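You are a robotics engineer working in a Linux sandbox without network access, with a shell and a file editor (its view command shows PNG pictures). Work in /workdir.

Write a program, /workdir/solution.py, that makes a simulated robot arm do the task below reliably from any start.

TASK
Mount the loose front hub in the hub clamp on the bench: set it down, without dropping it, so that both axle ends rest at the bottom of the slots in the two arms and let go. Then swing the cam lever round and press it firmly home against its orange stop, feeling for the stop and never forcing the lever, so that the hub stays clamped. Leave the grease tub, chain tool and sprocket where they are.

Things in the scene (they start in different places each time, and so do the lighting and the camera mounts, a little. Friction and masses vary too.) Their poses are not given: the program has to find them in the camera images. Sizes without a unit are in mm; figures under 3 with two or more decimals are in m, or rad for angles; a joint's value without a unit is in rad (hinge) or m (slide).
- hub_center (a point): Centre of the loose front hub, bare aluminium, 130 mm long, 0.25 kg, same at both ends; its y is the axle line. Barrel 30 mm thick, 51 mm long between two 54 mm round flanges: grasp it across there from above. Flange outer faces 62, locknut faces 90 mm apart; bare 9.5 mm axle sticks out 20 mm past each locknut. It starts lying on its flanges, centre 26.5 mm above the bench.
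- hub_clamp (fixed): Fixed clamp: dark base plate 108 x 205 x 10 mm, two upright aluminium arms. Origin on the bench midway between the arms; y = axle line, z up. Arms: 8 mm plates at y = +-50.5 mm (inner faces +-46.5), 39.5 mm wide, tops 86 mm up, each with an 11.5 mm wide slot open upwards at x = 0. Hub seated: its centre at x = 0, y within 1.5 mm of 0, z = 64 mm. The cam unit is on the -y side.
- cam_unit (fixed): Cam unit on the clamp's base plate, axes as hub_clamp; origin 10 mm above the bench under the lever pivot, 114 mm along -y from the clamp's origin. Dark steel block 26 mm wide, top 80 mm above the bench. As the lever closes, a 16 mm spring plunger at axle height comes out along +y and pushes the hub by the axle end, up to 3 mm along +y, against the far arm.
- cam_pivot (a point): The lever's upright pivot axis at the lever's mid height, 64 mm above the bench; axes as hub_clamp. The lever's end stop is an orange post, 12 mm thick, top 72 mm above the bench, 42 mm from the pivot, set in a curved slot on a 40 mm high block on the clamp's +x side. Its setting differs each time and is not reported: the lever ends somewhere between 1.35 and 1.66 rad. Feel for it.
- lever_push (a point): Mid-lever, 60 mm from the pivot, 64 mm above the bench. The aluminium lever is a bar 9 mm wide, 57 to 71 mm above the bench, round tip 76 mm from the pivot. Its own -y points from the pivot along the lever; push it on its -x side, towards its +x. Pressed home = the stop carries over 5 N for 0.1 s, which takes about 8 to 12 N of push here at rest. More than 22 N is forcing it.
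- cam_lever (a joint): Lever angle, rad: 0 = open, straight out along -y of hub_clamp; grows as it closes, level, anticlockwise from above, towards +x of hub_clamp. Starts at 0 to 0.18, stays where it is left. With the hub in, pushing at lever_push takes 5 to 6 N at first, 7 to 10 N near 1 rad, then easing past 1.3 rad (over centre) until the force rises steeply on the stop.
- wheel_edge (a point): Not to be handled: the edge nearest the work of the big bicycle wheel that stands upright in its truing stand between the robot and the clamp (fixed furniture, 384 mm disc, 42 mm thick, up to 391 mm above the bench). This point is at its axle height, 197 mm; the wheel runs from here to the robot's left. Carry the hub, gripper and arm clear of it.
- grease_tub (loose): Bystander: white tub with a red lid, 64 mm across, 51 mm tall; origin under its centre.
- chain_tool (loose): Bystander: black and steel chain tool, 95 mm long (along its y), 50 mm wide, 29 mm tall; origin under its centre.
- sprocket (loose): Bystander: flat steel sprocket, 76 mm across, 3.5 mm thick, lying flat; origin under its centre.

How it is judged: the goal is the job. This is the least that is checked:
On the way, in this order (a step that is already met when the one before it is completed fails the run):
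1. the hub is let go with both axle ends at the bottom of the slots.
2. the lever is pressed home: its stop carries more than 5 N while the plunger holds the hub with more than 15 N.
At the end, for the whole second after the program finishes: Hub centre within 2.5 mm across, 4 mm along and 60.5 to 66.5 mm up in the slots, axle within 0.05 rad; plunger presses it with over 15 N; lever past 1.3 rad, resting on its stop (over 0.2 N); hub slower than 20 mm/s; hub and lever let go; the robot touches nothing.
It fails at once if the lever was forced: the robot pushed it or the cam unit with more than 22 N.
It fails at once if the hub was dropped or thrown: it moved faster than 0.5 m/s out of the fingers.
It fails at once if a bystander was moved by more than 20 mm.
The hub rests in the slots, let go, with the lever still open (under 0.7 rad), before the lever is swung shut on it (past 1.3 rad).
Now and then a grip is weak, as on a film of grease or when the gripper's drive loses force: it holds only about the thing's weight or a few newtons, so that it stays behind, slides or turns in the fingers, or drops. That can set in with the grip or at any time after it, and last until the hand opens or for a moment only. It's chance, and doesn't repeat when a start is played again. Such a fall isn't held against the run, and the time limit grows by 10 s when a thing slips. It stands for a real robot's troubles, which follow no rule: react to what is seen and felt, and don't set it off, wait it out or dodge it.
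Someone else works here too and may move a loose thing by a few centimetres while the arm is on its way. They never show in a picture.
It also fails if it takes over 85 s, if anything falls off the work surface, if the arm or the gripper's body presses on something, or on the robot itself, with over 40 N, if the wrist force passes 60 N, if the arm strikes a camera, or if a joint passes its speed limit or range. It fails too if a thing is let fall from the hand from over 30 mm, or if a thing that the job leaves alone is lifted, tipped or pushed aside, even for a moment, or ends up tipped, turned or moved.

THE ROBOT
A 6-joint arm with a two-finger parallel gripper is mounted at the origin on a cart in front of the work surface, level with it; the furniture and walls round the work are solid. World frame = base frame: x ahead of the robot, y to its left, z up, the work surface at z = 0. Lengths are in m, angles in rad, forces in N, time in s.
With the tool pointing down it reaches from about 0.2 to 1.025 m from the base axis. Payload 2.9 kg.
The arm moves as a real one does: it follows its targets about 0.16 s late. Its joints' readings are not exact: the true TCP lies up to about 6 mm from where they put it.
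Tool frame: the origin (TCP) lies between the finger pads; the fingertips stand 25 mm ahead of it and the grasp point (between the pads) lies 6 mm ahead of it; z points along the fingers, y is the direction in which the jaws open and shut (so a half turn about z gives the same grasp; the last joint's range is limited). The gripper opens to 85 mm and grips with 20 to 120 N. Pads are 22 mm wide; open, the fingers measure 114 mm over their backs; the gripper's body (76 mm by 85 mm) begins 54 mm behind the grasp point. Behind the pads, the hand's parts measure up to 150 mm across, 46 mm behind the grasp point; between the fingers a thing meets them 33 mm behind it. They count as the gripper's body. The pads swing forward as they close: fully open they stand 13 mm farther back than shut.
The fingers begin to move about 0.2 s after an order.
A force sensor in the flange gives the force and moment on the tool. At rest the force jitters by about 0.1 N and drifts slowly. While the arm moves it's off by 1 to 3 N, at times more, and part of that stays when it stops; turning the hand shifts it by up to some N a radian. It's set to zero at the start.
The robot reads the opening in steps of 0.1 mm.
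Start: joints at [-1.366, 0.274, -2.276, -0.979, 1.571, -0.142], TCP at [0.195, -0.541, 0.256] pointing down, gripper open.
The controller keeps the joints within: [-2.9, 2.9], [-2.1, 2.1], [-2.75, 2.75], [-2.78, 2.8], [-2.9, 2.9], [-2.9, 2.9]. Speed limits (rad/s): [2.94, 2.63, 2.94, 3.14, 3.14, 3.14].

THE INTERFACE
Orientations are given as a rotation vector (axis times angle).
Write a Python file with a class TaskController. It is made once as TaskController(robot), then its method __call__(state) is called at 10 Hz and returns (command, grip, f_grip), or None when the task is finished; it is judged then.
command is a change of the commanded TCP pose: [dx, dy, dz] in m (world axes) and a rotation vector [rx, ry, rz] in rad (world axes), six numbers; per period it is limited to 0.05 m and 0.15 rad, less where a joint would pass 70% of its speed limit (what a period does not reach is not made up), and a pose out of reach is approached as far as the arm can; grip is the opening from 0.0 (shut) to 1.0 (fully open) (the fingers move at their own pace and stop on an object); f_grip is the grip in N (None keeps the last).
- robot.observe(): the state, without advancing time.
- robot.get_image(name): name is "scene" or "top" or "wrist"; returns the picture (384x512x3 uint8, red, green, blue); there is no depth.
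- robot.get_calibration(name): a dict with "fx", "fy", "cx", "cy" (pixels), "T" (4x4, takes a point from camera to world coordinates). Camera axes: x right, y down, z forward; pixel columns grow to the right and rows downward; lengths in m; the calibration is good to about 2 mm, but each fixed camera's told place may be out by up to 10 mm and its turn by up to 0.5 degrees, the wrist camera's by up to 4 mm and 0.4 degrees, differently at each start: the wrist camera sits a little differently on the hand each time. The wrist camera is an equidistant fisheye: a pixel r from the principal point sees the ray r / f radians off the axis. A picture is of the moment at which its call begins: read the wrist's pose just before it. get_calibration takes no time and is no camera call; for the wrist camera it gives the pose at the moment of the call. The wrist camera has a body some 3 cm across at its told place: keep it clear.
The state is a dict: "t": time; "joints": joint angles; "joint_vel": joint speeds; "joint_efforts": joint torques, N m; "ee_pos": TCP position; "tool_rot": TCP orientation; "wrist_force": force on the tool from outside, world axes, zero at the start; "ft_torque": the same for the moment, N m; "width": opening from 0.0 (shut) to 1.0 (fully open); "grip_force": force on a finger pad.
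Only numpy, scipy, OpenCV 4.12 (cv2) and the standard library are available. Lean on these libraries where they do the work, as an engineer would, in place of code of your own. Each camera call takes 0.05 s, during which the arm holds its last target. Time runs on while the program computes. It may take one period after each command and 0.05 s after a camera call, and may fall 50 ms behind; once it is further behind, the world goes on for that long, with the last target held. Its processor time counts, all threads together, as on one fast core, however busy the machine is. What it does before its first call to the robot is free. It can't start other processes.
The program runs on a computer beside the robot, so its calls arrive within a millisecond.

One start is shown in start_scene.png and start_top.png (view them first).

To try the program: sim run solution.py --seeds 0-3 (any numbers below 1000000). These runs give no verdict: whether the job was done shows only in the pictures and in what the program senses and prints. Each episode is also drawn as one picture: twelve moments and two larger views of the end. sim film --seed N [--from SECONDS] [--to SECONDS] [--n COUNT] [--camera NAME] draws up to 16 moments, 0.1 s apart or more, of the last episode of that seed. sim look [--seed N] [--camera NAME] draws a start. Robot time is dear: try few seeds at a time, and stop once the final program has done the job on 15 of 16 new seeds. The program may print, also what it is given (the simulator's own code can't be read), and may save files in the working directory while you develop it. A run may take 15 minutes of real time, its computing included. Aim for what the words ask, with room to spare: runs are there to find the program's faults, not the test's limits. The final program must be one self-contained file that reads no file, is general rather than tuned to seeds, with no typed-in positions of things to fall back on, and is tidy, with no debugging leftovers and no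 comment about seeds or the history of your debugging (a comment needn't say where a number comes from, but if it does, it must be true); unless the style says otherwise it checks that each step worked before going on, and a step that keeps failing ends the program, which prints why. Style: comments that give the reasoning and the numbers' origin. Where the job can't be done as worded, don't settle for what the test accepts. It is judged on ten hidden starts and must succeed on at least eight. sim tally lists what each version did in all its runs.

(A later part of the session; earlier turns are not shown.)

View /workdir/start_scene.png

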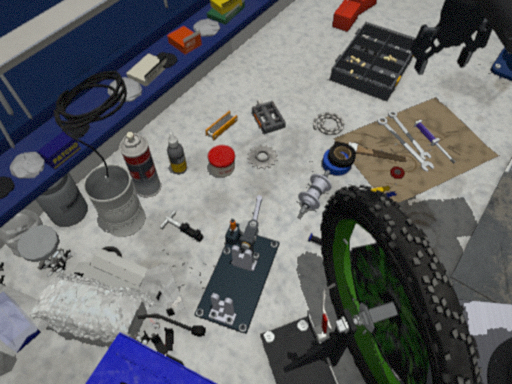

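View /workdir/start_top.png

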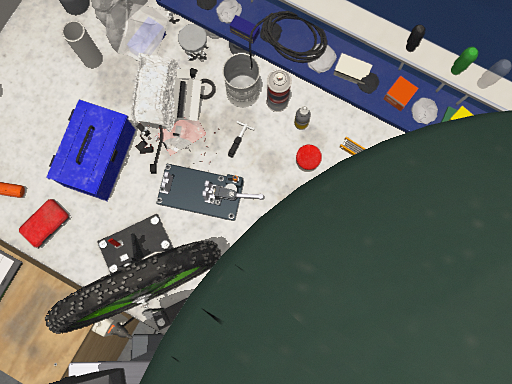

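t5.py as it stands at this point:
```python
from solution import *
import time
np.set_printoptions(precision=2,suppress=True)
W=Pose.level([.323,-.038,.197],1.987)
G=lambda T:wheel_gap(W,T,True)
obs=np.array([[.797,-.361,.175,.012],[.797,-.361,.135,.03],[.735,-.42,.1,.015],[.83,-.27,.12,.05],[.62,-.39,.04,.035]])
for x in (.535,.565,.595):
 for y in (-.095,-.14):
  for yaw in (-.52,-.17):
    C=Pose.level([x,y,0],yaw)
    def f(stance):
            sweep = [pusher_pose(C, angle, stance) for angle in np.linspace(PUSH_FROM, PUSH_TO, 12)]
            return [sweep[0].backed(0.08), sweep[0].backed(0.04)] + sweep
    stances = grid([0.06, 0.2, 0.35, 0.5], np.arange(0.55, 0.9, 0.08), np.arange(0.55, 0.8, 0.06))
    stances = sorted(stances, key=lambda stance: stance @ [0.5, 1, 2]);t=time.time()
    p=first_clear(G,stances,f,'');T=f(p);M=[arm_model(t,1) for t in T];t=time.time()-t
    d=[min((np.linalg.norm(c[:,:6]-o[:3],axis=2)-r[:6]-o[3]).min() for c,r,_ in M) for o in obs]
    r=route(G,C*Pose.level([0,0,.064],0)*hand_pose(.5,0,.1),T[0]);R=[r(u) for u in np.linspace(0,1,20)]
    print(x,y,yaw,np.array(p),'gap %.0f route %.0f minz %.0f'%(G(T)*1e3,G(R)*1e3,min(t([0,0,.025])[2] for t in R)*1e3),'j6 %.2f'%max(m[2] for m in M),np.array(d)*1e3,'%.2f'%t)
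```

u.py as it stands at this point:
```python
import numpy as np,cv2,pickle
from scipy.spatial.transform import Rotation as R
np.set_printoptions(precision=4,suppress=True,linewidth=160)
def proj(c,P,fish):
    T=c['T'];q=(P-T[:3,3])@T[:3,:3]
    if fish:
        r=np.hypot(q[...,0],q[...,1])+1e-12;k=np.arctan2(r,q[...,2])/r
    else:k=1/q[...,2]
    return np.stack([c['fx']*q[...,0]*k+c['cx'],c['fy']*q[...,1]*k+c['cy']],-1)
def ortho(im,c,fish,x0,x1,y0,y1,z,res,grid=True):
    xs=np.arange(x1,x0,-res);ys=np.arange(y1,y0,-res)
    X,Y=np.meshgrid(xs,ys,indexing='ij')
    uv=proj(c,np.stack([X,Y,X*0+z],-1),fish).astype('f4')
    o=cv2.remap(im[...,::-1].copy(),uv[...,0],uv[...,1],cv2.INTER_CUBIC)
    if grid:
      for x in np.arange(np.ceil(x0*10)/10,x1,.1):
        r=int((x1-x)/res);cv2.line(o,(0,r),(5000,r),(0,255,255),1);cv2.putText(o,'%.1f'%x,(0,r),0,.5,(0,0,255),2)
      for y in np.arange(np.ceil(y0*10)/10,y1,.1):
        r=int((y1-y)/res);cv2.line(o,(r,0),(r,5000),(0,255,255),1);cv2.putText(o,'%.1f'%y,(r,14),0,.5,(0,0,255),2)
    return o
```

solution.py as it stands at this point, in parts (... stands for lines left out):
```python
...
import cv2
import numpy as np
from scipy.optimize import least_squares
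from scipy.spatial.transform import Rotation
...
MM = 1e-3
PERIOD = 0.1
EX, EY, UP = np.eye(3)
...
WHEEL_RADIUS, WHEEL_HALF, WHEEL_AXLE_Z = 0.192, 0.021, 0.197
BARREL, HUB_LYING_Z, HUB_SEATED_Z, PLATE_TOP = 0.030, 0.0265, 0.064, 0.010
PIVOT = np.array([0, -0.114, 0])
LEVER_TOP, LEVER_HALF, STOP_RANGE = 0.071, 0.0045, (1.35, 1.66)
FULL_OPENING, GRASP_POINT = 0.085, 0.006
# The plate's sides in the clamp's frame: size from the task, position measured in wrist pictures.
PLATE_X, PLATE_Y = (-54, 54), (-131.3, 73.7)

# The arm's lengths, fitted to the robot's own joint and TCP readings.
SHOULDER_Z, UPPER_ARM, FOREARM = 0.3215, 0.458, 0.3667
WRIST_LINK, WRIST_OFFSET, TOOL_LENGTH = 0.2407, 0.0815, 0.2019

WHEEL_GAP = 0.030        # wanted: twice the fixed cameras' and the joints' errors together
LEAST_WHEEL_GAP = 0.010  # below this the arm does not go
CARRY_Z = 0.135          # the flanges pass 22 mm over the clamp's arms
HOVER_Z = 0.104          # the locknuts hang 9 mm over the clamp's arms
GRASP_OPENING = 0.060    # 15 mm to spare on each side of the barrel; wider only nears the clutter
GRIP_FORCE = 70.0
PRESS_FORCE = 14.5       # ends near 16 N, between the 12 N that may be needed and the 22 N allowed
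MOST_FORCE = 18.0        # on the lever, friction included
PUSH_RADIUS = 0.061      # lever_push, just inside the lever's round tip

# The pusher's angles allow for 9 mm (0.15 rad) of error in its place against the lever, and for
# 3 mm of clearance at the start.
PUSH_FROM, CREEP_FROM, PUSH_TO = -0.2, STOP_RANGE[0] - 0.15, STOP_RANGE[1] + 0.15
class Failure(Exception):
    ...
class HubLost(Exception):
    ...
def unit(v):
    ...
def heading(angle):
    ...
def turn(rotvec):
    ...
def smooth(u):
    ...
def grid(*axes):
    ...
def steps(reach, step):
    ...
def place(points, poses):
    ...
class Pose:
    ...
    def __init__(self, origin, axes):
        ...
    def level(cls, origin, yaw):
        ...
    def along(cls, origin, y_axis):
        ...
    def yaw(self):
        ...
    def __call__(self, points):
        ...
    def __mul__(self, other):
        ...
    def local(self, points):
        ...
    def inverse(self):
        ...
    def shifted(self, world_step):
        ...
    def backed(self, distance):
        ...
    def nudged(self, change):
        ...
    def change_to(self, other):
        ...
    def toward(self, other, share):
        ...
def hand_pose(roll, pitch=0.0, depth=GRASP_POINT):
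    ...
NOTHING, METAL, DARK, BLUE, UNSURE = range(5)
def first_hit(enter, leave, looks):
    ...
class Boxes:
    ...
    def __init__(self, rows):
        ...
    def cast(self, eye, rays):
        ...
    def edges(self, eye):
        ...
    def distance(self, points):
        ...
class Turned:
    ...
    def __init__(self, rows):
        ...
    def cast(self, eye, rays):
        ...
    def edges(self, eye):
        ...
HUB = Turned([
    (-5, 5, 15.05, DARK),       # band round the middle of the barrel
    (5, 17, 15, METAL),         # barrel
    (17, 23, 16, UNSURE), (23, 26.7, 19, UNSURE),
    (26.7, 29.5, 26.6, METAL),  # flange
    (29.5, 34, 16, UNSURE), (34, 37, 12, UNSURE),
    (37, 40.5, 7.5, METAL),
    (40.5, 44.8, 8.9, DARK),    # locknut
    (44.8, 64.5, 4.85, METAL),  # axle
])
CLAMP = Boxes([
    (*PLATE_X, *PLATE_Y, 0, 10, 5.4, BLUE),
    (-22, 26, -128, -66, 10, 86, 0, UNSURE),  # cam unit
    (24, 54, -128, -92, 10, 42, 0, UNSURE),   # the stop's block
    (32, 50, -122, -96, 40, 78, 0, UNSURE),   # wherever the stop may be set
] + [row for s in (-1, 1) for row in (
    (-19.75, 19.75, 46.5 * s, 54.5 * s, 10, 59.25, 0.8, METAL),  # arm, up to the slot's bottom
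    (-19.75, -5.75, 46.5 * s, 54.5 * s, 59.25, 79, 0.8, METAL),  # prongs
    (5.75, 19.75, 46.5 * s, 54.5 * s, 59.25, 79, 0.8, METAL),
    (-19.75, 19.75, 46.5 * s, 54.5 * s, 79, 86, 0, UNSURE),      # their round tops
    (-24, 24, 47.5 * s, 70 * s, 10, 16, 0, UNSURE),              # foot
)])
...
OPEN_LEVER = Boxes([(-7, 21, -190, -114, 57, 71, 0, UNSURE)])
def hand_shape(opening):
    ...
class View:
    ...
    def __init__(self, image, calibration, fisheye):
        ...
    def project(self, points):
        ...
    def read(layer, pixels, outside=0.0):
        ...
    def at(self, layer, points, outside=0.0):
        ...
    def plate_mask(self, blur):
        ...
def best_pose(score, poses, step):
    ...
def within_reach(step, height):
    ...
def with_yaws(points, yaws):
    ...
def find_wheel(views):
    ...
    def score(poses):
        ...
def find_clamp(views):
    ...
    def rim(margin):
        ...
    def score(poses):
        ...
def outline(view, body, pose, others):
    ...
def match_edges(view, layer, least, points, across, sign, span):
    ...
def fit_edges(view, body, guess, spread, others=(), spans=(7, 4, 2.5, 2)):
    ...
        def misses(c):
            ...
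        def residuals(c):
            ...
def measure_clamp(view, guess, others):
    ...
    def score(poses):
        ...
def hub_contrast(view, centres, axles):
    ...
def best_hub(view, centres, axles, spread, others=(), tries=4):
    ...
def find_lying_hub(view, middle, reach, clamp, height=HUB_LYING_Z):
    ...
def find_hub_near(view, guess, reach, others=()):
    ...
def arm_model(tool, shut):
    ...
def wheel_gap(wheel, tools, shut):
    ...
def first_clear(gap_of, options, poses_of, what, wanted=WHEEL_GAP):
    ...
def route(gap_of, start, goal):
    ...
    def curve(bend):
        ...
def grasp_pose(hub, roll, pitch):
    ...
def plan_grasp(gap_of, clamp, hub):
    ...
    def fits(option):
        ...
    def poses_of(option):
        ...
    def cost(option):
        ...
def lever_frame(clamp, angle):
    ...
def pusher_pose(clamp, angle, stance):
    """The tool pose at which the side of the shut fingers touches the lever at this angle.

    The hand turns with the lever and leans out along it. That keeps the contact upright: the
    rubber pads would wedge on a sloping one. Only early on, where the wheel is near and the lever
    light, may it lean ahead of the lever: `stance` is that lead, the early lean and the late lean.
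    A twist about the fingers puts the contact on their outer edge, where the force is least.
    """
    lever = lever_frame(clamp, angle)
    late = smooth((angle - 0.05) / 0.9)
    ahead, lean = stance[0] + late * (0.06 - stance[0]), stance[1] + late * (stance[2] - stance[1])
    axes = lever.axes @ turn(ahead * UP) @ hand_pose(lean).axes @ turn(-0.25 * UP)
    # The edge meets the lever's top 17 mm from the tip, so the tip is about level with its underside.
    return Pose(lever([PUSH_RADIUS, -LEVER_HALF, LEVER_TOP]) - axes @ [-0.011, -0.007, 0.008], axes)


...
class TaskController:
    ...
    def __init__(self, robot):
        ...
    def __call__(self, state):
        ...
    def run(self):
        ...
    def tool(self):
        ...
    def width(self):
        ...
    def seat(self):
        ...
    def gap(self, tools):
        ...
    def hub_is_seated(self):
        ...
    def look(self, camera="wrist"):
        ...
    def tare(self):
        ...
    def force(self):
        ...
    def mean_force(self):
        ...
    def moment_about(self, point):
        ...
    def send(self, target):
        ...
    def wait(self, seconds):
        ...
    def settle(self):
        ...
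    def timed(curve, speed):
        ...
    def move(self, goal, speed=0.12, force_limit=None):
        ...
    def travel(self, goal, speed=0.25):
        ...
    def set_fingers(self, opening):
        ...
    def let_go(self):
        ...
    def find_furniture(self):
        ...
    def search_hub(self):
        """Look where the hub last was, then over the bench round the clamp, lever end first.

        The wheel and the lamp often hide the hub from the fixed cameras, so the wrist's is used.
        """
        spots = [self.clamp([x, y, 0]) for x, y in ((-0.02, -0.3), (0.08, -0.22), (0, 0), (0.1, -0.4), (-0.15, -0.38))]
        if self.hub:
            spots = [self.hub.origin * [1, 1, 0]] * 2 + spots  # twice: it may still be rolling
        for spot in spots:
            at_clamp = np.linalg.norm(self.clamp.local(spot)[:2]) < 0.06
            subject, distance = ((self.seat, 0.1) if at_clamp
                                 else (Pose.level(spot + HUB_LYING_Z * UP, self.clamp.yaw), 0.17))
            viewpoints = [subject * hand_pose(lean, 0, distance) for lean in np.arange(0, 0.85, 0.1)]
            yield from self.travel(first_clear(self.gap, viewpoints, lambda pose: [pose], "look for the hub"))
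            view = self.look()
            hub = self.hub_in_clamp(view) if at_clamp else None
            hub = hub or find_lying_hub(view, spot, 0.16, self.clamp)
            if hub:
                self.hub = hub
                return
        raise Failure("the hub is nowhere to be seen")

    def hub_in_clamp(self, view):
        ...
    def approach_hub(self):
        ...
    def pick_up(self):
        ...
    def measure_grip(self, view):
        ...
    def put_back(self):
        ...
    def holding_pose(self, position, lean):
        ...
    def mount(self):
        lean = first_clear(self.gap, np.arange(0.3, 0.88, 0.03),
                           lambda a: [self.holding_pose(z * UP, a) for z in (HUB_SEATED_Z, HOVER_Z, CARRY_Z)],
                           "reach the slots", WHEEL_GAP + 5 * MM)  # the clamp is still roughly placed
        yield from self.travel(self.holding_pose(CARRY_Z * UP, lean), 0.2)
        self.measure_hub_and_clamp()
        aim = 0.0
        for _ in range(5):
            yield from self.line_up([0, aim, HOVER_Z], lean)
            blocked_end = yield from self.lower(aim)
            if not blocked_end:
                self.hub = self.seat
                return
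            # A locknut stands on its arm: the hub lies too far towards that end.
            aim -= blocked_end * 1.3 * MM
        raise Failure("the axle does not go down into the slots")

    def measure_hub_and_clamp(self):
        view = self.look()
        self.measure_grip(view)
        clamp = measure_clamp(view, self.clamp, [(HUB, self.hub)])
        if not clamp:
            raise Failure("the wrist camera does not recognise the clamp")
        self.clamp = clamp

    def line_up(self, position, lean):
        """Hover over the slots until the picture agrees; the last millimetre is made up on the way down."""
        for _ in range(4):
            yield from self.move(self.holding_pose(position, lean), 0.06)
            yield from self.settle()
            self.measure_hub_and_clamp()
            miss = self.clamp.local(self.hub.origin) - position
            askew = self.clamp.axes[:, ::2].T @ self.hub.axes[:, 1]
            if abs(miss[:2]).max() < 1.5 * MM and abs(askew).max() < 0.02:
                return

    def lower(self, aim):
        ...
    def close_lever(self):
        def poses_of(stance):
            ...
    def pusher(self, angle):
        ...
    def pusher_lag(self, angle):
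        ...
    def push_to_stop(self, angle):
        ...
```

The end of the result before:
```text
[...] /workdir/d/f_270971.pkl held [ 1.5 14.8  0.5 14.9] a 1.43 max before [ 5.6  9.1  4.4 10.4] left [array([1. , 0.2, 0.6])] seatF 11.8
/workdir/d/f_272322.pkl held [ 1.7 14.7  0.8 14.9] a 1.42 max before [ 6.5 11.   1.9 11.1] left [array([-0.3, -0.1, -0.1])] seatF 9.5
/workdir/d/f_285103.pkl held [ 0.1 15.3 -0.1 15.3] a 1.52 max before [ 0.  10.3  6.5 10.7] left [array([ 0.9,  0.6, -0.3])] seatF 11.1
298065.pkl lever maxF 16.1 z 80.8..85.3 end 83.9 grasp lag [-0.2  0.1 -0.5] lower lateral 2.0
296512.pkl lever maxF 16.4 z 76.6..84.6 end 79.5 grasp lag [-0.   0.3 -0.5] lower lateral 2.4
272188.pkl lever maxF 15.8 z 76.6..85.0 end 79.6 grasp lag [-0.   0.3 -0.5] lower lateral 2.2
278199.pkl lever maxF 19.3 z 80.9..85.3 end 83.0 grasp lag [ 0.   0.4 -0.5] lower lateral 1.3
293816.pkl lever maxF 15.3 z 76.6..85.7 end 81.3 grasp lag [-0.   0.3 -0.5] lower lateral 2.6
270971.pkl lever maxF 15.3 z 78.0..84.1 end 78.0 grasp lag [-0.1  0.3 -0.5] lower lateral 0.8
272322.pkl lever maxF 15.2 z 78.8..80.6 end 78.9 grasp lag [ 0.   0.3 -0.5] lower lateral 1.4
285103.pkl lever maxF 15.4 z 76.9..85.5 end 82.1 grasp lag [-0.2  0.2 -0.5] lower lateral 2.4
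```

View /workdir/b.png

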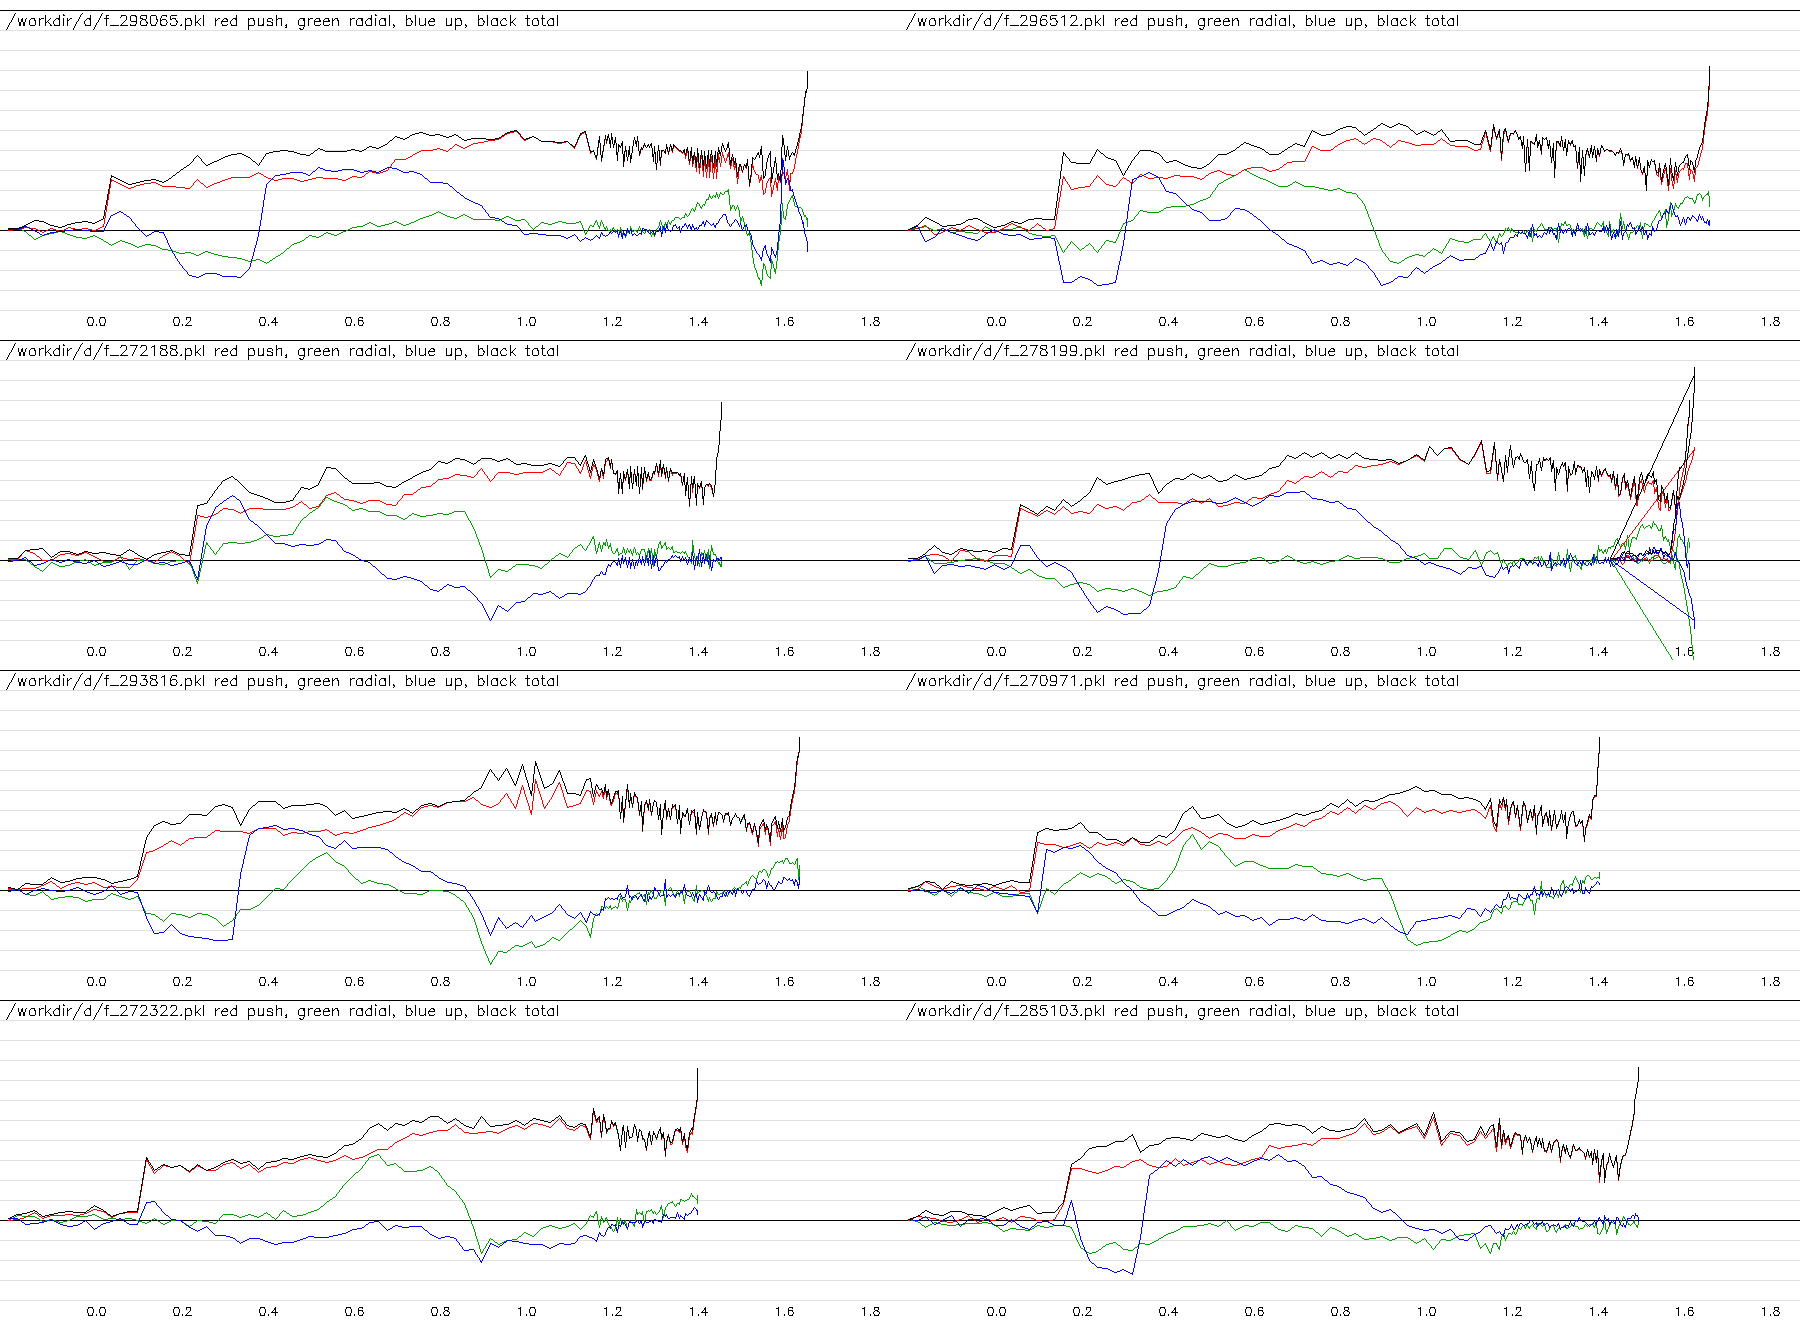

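```bash
cd /workdir; cat > t7.py <<'E'
from solution import *
np.set_printoptions(precision=2,suppress=True,linewidth=200)
def ik(t):
    x,y,z=t.axes.T;w=t.origin-TOOL_LENGTH*z;az=np.arctan2(w[1],w[0])-np.arcsin(WRIST_OFFSET/np.hypot(*w[:2]));o,l=heading(az),heading(az+np.pi/2)
    k=unit(np.cross(z,l));n=w-WRIST_LINK*k;f,h=n@o,n[2]-SHOULDER_Z;s=np.hypot(f,h)
    j2=np.pi/2-np.arctan2(h,f)-np.arccos((UPPER_ARM**2+s*s-FOREARM**2)/2/UPPER_ARM/s);j3=-np.arccos((s*s-UPPER_ARM**2-FOREARM**2)/2/UPPER_ARM/FOREARM)
    return np.array([az,j2,j3,np.arctan2(k@o,k[2])-j2+j3])
for rate in (0,.15,.25,.35):
  print(rate)
  for x,y,yaw in ((.54,-.1,-.5),(.54,-.14,-.2),(.59,-.14,-.5),(.59,-.1,-.2)):
    C=Pose.level([x,y,0],yaw);A=np.arange(1.1,1.85,.1)
    Q=np.array([ik(pusher_pose(C,a,(.06,.58+rate*(a-1.1),.58+rate*(a-1.1)))) for a in A]);d=np.diff(Q,axis=0)/.1
    print('  ',yaw,'j2',d[:,1],'j3',d[:,2],'j4',d[:,3])
E
python3 t7.py
```

```text
0
   -0.5 j2 [0.08 0.07 0.06 0.05 0.04 0.03 0.02] j3 [ 0.26  0.21  0.16  0.11  0.06  0.01 -0.04] j4 [ 0.25  0.19  0.12  0.05 -0.01 -0.08 -0.15]
   -0.2 j2 [ 0.05  0.03  0.02  0.   -0.01 -0.02 -0.02] j3 [ 0.09  0.03 -0.02 -0.08 -0.14 -0.19 -0.24] j4 [ 0.02 -0.04 -0.11 -0.19 -0.26 -0.33 -0.41]
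   -0.5 j2 [0.09 0.08 0.07 0.05 0.04 0.02 0.01] j3 [ 0.27  0.22  0.17  0.11  0.05 -0.01 -0.06] j4 [ 0.26  0.19  0.12  0.05 -0.02 -0.09 -0.16]
   -0.2 j2 [ 0.06  0.05  0.03  0.01 -0.   -0.02 -0.03] j3 [ 0.15  0.09  0.03 -0.03 -0.09 -0.15 -0.2 ] j4 [ 0.1   0.03 -0.04 -0.12 -0.19 -0.26 -0.34]
0.15
   -0.5 j2 [0.11 0.11 0.1  0.1  0.08 0.07 0.06] j3 [0.4  0.36 0.31 0.27 0.21 0.16 0.1 ] j4 [0.51 0.45 0.38 0.31 0.25 0.18 0.1 ]
   -0.2 j2 [ 0.09  0.08  0.06  0.05  0.03  0.01 -0.01] j3 [ 0.25  0.19  0.13  0.07 -0.   -0.07 -0.14] j4 [ 0.29  0.22  0.14  0.07 -0.01 -0.1  -0.18]
   -0.5 j2 [0.13 0.13 0.12 0.11 0.09 0.07 0.05] j3 [0.42 0.38 0.33 0.28 0.22 0.15 0.08] j4 [0.52 0.45 0.38 0.31 0.24 0.16 0.09]
   -0.2 j2 [0.11 0.1  0.08 0.07 0.05 0.02 0.  ] j3 [ 0.31  0.26  0.2   0.13  0.06 -0.01 -0.08] j4 [ 0.36  0.29  0.22  0.14  0.06 -0.02 -0.1 ]
0.25
   -0.5 j2 [0.13 0.14 0.14 0.14 0.13 0.11 0.1 ] j3 [0.5  0.46 0.42 0.37 0.32 0.26 0.2 ] j4 [0.69 0.62 0.55 0.48 0.41 0.34 0.27]
   -0.2 j2 [0.12 0.11 0.1  0.08 0.06 0.04 0.02] j3 [ 0.35  0.3   0.24  0.17  0.1   0.02 -0.05] j4 [ 0.46  0.39  0.31  0.23  0.15  0.07 -0.02]
   -0.5 j2 [0.16 0.16 0.16 0.15 0.14 0.12 0.1 ] j3 [0.53 0.49 0.45 0.39 0.34 0.27 0.2 ] j4 [0.69 0.62 0.55 0.48 0.41 0.33 0.25]
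   -0.2 j2 [0.15 0.14 0.13 0.11 0.09 0.06 0.04] j3 [0.42 0.37 0.31 0.25 0.18 0.1  0.01] j4 [0.54 0.47 0.39 0.31 0.23 0.15 0.06]
0.35
   -0.5 j2 [0.15 0.17 0.18 0.18 0.18 0.17 0.15] j3 [0.59 0.56 0.53 0.48 0.43 0.37 0.31] j4 [0.86 0.79 0.72 0.64 0.57 0.5  0.43]
   -0.2 j2 [0.15 0.15 0.14 0.12 0.11 0.08 0.06] j3 [0.46 0.41 0.35 0.28 0.2  0.12 0.04] j4 [0.64 0.56 0.48 0.4  0.32 0.23 0.14]
   -0.5 j2 [0.19 0.2  0.21 0.2  0.19 0.18 0.16] j3 [0.63 0.6  0.56 0.52 0.46 0.39 0.32] j4 [0.86 0.79 0.73 0.65 0.58 0.5  0.42]
   -0.2 j2 [0.18 0.18 0.17 0.16 0.14 0.11 0.09] j3 [0.53 0.49 0.43 0.37 0.29 0.21 0.12] j4 [0.71 0.64 0.57 0.49 0.4  0.31 0.22]
```

```bash
cd /workdir; python3 - <<'E'
s=open('solution.py').read()
def rep(a,b):
    global s
    assert s.count(a)==1,a
    s=s.replace(a,b)
rep("stance[1] + late * (stance[2] - stance[1])\n","""stance[1] + late * (stance[2] - stance[1])
    # Leaning a little more towards the end keeps shoulder, elbow and wrist each moving one way:
    # a joint that reverses sticks, and the pads would then drag on the lever at the stop.
    lean += 0.3 * max(angle - 1.05, 0) ** 2
""")
open('solution.py','w').write(s)
E
python3 t5.py; grep -io 'upsets.*' all.txt | sort | uniq -c
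cat > t8.py <<'E'
from u import *
import glob,solution as S
from solution import *
for fn in glob.glob('d/f_*'):
    D,L,F=pickle.load(open(fn,'rb'));g=[(round(l['t'],1),round(l['grip_force'])) for l in L if l['ph'].startswith(('mount','pick_up')) and l['op']==0 and l['width']<.36 and l['grip_force']<55]
    if g:print(fn,g)
W=Pose.level([.323,-.038,.197],1.987);C=Pose.level([.565,-.12,0],-.38);G=lambda T:wheel_gap(W,T,False)
print('     '+' '.join('%5.2f'%y for y in np.arange(-.05,-.48,-.06)))
for x in np.arange(.68,.37,-.05):
    row=[]
    for y in np.arange(-.05,-.48,-.06):
        n=0
        for a in np.arange(0,3.1,.52):
            try:plan_grasp(G,C,Pose.level([x,y,.0265],a));n+=1
            except Failure:pass
        row.append(n)
    print('%.2f'%x,' '.join('%5d'%n for n in row))
D,L,F=pickle.load(open('d/f_296512.pkl','rb'));print(np.array([l['ee_pos'] for l in L if l['ph']=='mount/travel'])[::3])
E
python3 t8.py
```

```text
0.535 -0.095 -0.52 [0.5  0.87 0.61] gap 17 route 27 minz 115 j6 1.96 [ 98.27 104.91 136.82  90.06  73.  ] 0.20
0.535 -0.095 -0.17 [0.06 0.87 0.55] gap 36 route 51 minz 115 j6 2.09 [109.14  97.98 119.34  81.32  45.08] 0.04
0.535 -0.14 -0.52 [0.06 0.63 0.55] gap 32 route 41 minz 124 j6 2.51 [ 90.77  99.   121.95 107.32  45.66] 0.01
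0.535 -0.14 -0.17 [0.06 0.63 0.55] gap 31 route 55 minz 124 j6 2.21 [86.35 79.65 91.   69.51 21.24] 0.01
0.565 -0.095 -0.52 [0.5  0.87 0.61] gap 29 route 47 minz 115 j6 2.00 [ 83.27  89.32 115.88  68.69  58.44] 0.20
0.565 -0.095 -0.17 [0.5  0.71 0.55] gap 36 route 73 minz 121 j6 1.86 [ 90.16  74.37 104.24  59.98  34.  ] 0.06
0.565 -0.14 -0.52 [0.06 0.71 0.55] gap 35 route 33 minz 121 j6 2.52 [71.03 78.62 97.54 84.26 31.3 ] 0.02
0.565 -0.14 -0.17 [0.06 0.71 0.55] gap 30 route 74 minz 121 j6 2.20 [66.55 51.87 73.54 46.93  9.9 ] 0.02
0.595 -0.095 -0.52 [0.35 0.87 0.55] gap 24 route 47 minz 115 j6 2.19 [ 82.04  85.18 104.31  59.37  50.67] 0.20
0.595 -0.095 -0.17 [0.5  0.71 0.55] gap 44 route 93 minz 121 j6 1.89 [68.   54.09 89.64 34.65 25.6 ] 0.06
0.595 -0.14 -0.52 [0.06 0.79 0.55] gap 34 route 39 minz 118 j6 2.52 [52.56 59.47 75.91 61.71 20.5 ] 0.03
0.595 -0.14 -0.17 [0.5  0.55 0.55] gap 38 route 92 minz 127 j6 1.92 [40.13 25.8  62.39 24.39  7.57] 0.02
      1 upsets: ['hub was moved 16 mm at 3.3 s']
      1 upsets: ['hub was moved 22 mm at 3.2 s']
      2 upsets: ['hub was moved 25 mm at 1.0 s']
d/f_298673.pkl [(7.4, 17), (7.5, 9), (7.6, 9)]
     -0.05 -0.11 -0.17 -0.23 -0.29 -0.35 -0.41 -0.47
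0.68     6     6     6     6     6     6     6     6
0.63     3     4     4     5     6     6     6     6
0.58     0     0     0     0     4     6     6     6
0.53     0     0     0     0     0     6     6     6
0.48     0     0     0     0     1     6     6     6
0.43     0     0     0     0     6     6     6     6
0.38     0     0     0     0     5     6     6     6
[[ 0.4124 -0.3592  0.1383]
 [ 0.4139 -0.3529  0.1418]
 [ 0.4298 -0.3313  0.1415]
 [ 0.4583 -0.2956  0.1457]
 [ 0.4919 -0.2526  0.1495]
 [ 0.526  -0.2058  0.149 ]
 [ 0.554  -0.1632  0.1449]
 [ 0.5792 -0.1376  0.1467]]
```

```bash
cd /workdir; python3 - <<'E'
s=open('solution.py').read()
def rep(a,b):
    global s
    assert s.count(a)==1,a
    s=s.replace(a,b)
rep('''            yield from self.travel(first_clear(self.gap, viewpoints, lambda pose: [pose], "look for the hub"))
''','''            viewpoint = next((pose for pose in viewpoints if self.gap([pose]) >= WHEEL_GAP), None)
            if not viewpoint:
                continue
            yield from self.travel(viewpoint)
''')
rep('''        yield from self.travel(self.holding_pose(CARRY_Z * UP, lean), 0.2)
        self.measure_hub_and_clamp()
''','''        for position in ([0, 0, CARRY_Z], [0.03, 0, CARRY_Z + 0.02], [0.02, 0.03, CARRY_Z + 0.04]):
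            yield from self.travel(self.holding_pose(position, lean), 0.2)
            if self.measure_hub_and_clamp():
                break
        else:
            raise Failure("the wrist camera does not recognise the clamp")
''')
rep('''    def measure_hub_and_clamp(self):
''','''    def measure_hub_and_clamp(self):
        """Both from one picture. Gives False, and keeps the clamp's last pose, if that does not fit."""
''')
rep('''        if not clamp:
            raise Failure("the wrist camera does not recognise the clamp")
        self.clamp = clamp
''','''        self.clamp = clamp or self.clamp
        return clamp is not None
''')
rep('''            if abs(miss[:2]).max() < 1.5 * MM and abs(askew).max() < 0.02:
                return
''','''            if abs(miss[:2]).max() < 2 * MM and abs(askew).max() < 0.02:
                return
        raise HubLost("the hub does not hold still over the slots")
''')
rep("the last millimetre is made up","the rest is made up")
rep("ends near 16 N, between","ends at 15 to 16 N, between")
rep("wanted: twice the","wanted: about twice the")
rep("    rubber pads would wedge","    pads' high friction would wedge them")
open('solution.py','w').write(s)
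E
cat > injA.py <<'E'

# fake: weak at first lift, then a 3 mm error along the axle
_mg=TaskController.measure_grip;_n=[0]
def mg(s,v):
    r=_mg(s,v);_n[0]+=1
    if _n[0]==1:return .02
    if _n[0]>2:s.grip=Pose(s.grip.origin+[.003,0,0],s.grip.axes);s.hub=s.tool*s.grip
    return r
TaskController.measure_grip=mg
E
cat > injB.py <<'E'

# fake: turned in the fingers at the clamp
_mg=TaskController.measure_grip;_n=[0]
def mg(s,v):
    r=_mg(s,v);_n[0]+=1
    if _n[0]==3:raise HubLost("fake turn")
    return r
TaskController.measure_grip=mg
E
cat > injC.py <<'E'

# fake: let go with a locknut standing on an arm
_lo=TaskController.lower;_n=[0]
def lo(s,aim):
    _n[0]+=1
    if _n[0]>1:return (yield from _lo(s,aim))
    yield from s.move(s.target.shifted(s.clamp.axes[:,1]*.005))
    yield from s.tare()
    yield from s.move(s.target.shifted(-.02*UP),.004,force_limit=4)
    return 0
TaskController.lower=lo
E
i=11; for k in A B C; do cat solution.py devtail.py inj$k.py > dev$k.py; sim run dev$k.py --seeds $i | grep -v ' im[0-9]* clamp'|cut -c1-170; i=$((i+1)); done
```

```text
seed 11: ran (71.66 s, 1.56 s of it while the program computed)
  peaks (forces smoothed over 0.04 s; joint_speed as a share of its limit): {'wrist_N': 18.22, 'joint_speed': 0.51}
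  printed:
    /workdir/d/f_270925.pkl
    0.0 find_furniture mingap 213 {}
    0.4 search_hub mingap 213 {}
      2.1 im2 hub q0.89 [ 394.73 -352.95   24.13] yaw -0.992 tilt [ 0.1  -1.58] inclamp [ -24.7  -269.85   24.13] ax [490.14 871.64  -1.58]
    2.1 pick_up mingap 56 {}
      3.9 im3 hub q0.85 [ 396.46 -353.29   24.12] yaw -0.988 tilt [ 0.19 -2.41] inclamp [ -23.01 -269.36   24.12] ax [486.26 873.81  -2.41]
      4.7 im4 hub q0.90 [ 396.69 -353.6    23.93] yaw -0.993 tilt [-0.01  4.52] inclamp [ -22.66 -269.52   23.93] ax [490.59 871.38   4.52]
      8.1 im5 hub q0.96 [ 396.68 -353.69   44.02] yaw -0.990 tilt [0.01 2.53] inclamp [ -22.62 -269.61   44.02] ax [488.55 872.53   2.53]
    8.1 s: the grip is weak.
    8.1 put_back mingap 34 {}
    10.1 let_go mingap 34 {}
    12.1 search_hub mingap 34 {}
      13.4 im6 hub q0.91 [ 394.35 -352.04   23.87] yaw -0.989 tilt [ 0.02 -1.76] inclamp [ -25.46 -269.22   23.87] ax [487.2  873.29  -1.76]
    13.4 pick_up mingap 34 {}
      15.4 im7 hub q0.72 [ 395.4  -351.75   24.16] yaw -0.961 tilt [ 0.11 -1.19] inclamp [ -24.66 -268.47   24.16] ax [462.82 886.45  -1.19]
      15.4 im7 hub q0.91 [ 395.94 -352.51   24.17] yaw -0.988 tilt [-0.    0.29] inclamp [ -23.83 -268.91   24.17] ax [486.02 873.95   0.29]
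      16.4 im8 hub q0.92 [ 396.09 -352.74   23.95] yaw -0.987 tilt [0.   5.03] inclamp [ -23.59 -269.04   23.95] ax [485.7  874.11   5.03]
      19.9 im9 hub q0.96 [ 395.94 -352.57   41.16] yaw -0.986 tilt [0.01 4.21] inclamp [ -23.8  -268.96   41.16] ax [484.62 874.71   4.21]
    20.8 mount mingap 34 {}
      23.5 im10 hub q0.96 [ 541.59 -125.82  135.86] yaw -0.477 tilt [-0.   -1.33] inclamp [  0.68  -0.57 135.86] ax [  -2.66 1000.     -1.33]
      24.6 im11 hub q0.96 [ 548.67 -119.03  101.33] yaw -0.486 tilt [-0.   -3.01] inclamp [  0.13   2.64 104.55] ax [  -1.7  1000.     -1.64]
    27.2 s: the hub is held up 24 mm above its seat.
      28.4 im12 hub q0.96 [ 548.33 -118.84  101.27] yaw -0.488 tilt [ 0.   -3.27] inclamp [ -0.53   2.94 103.86] ax [   0.42 1000.     -1.88]
    31.0 s: the hub is held up 23 mm above its seat.
      32.0 im13 hub q0.96 [ 547.49 -120.89  101.64] yaw -0.487 tilt [-0.   -3.16] inclamp [ -0.34   0.76 103.83] ax [  -0.96 1000.     -2.08]
    38.5 let_go mingap 27 {'lean': 0.72}
    40.2 search_hub mingap 27 {}
      41.5 im14 hub q0.93 [ 546.91 -124.05   61.23] yaw -0.490 tilt [ 0.   -0.42] inclamp [ 1.39 -2.1  65.33] ax [  3.87 999.99   0.34]
    41.5 close_lever mingap 27 {}
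    68.9 search_hub mingap 27 {'angle': 1.67}
      70.2 im15 hub q0.95 [ 548.22 -121.32   61.2 ] yaw -0.488 tilt [ 0.   -6.02] inclamp [ 1.2   0.89 65.21] ax [  1.2  999.98  -5.46]
    Done at 70.2 s: hub mounted, lever pressed home.
    70.2  mingap 27 {}
seed 11 drawn, picture: /workdir/pics/film_35_11.png
1 run
seed 12: ran (75.48 s, 1.27 s of it while the program computed)
  peaks (forces smoothed over 0.04 s; joint_speed as a share of its limit): {'wrist_N': 15.63, 'joint_speed': 0.53}
  printed:
    /workdir/d/f_274670.pkl
    0.0 find_furniture mingap 219 {}
    0.3 search_hub mingap 219 {}
      2.1 im2 hub q0.92 [ 382.66 -356.95   27.63] yaw -1.013 tilt [ 0.01 -0.64] inclamp [ -42.87 -307.46   27.63] ax [534.12 845.41  -0.64]
    2.1 pick_up mingap 47 {}
      3.9 im3 hub q0.91 [ 380.9  -356.31   28.2 ] yaw -1.014 tilt [ 0.   -5.37] inclamp [ -44.74 -307.65   28.2 ] ax [534.7  845.03  -5.37]
      4.8 im4 hub q0.90 [ 380.96 -356.13   27.85] yaw -1.013 tilt [-0.    5.18] inclamp [ -44.76 -307.46   27.85] ax [533.91 845.52   5.18]
      8.2 im5 hub q0.94 [ 381.58 -357.11   47.53] yaw -1.011 tilt [0.01 1.46] inclamp [ -43.78 -308.07   47.53] ax [532.29 846.56   1.46]
    9.1 mount mingap 42 {}
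      11.8 im6 hub q0.95 [555.33 -99.61 135.76] yaw -0.450 tilt [ 0.   -0.23] inclamp [  0.67  -0.63 135.76] ax [  -0.   1000.     -0.23]
      12.9 im7 hub q0.93 [ 554.3  -105.98  103.54] yaw -0.442 tilt [-0.   -1.87] inclamp [ -0.07   0.08 104.38] ax [  -1.35 1000.     -2.14]
    12.9 s: fake turn.
    12.9 put_back mingap 29 {'lean': 0.69}
    20.3 let_go mingap 29 {}
    22.2 search_hub mingap 29 {}
      23.5 im8 hub q0.91 [ 383.1  -357.41   28.38] yaw -1.010 tilt [ 0.01 -0.6 ] inclamp [ -46.51 -300.51   29.13] ax [536.47 843.92   1.22]
    23.5 pick_up mingap 29 {}
      25.5 im9 hub q0.91 [ 381.47 -356.76   28.22] yaw -1.011 tilt [ 0.   -4.75] inclamp [ -48.26 -300.62   28.96] ax [537.87 843.02  -2.91]
      26.6 im10 hub q0.89 [ 381.52 -356.59   27.87] yaw -1.010 tilt [-0.    4.46] inclamp [ -48.29 -300.46   28.6 ] ax [536.79 843.69   6.29]
      30.1 im11 hub q0.94 [ 382.17 -357.56   47.53] yaw -1.008 tilt [0.01 2.43] inclamp [ -47.36 -301.04   48.28] ax [534.97 844.86   4.25]
    30.9 mount mingap 29 {}
      33.6 im12 hub q0.95 [ 554.74 -107.02  134.93] yaw -0.442 tilt [-0.   -2.01] inclamp [  0.66  -0.66 135.77] ax [  -1.29 1000.     -2.27]
      34.7 im13 hub q0.93 [ 553.8  -105.73  103.22] yaw -0.442 tilt [ 0.  -1.7] inclamp [ -0.01  -0.23 104.38] ax [  -1.6  1000.     -0.62]
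    41.0 let_go mingap 29 {'lean': 0.69}
    42.8 search_hub mingap 29 {}
      43.9 im14 hub q0.96 [ 553.26 -105.56   64.15] yaw -0.445 tilt [-0.   -0.36] inclamp [ 0.46 -0.24 65.92] ax [   1.66 1000.     -1.11]
    43.9 close_lever mingap 29 {}
    72.6 search_hub mingap 29 {'angle': 1.73}
      74.0 im15 hub q0.96 [ 553.69 -104.41   64.01] yaw -0.445 tilt [ 0.   -4.06] inclamp [ 0.24  1.01 65.78] ax [  1.47 999.99  -3.74]
    Done at 74.0 s: hub mounted, lever pressed home.
    74.0  mingap 29 {}
seed 12 drawn, picture: /workdir/pics/film_36_12.png
1 run
seed 13: ran (52.02 s, 0.82 s of it while the program computed)
  peaks (forces smoothed over 0.04 s; joint_speed as a share of its limit): {'wrist_N': 15.55, 'joint_speed': 0.48}; upsets: ['hub was moved 32 mm at 1.2 s']
  printed:
    /workdir/d/f_295888.pkl
    0.0 find_furniture mingap 221 {}
    0.4 search_hub mingap 221 {}
      2.3 im2 hub q0.93 [ 380.92 -378.55   26.49] yaw -0.813 tilt [-0.11 -3.98] inclamp [ -74.19 -331.88   26.49] ax [392.43 919.77  -3.98]
    2.3 pick_up mingap 36 {}
      3.9 im3 hub q0.93 [ 381.09 -377.41   27.22] yaw -0.812 tilt [-0.01 -8.23] inclamp [ -74.49 -330.76   27.22] ax [390.94 920.38  -8.23]
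      4.9 im4 hub q0.88 [ 381.37 -377.35   27.03] yaw -0.811 tilt [-0.   -2.44] inclamp [ -74.25 -330.59   27.03] ax [390.63 920.54  -2.44]
      8.3 im5 hub q0.91 [ 380.7  -376.41   44.01] yaw -0.810 tilt [-0.   -1.83] inclamp [ -75.24 -330.01   44.01] ax [389.64 920.97  -1.83]
    9.3 mount mingap 34 {}
      11.9 im6 hub q0.95 [ 581.58 -104.7   135.9 ] yaw -0.409 tilt [-0.   -1.07] inclamp [  0.68  -0.74 135.9 ] ax [  -1.13 1000.     -1.07]
      12.9 im7 hub q0.95 [ 576.95 -107.83  104.54] yaw -0.419 tilt [ 0.   -2.37] inclamp [ -0.02   0.39 104.43] ax [   1.28 1000.      1.02]
    17.7 let_go mingap 34 {'lean': 0.63}
    19.3 search_hub mingap 34 {}
      20.4 im8 hub q0.95 [ 575.79 -107.28   64.47] yaw -0.410 tilt [-0.02 -5.19] inclamp [ 0.45  0.63 65.45] ax [ -5.52 999.98  -2.75]
    20.4 close_lever mingap 34 {}
    49.2 search_hub mingap 34 {'angle': 1.72}
      50.6 im9 hub q0.97 [ 575.86 -106.88   64.36] yaw -0.410 tilt [-0.02 -5.91] inclamp [ 0.31  1.06 65.07] ax [ -6.61 999.96  -5.2 ]
    Done at 50.6 s: hub mounted, lever pressed home.
    50.6  mingap 34 {}
seed 13 drawn, picture: /workdir/pics/film_37_13.png
1 run
```

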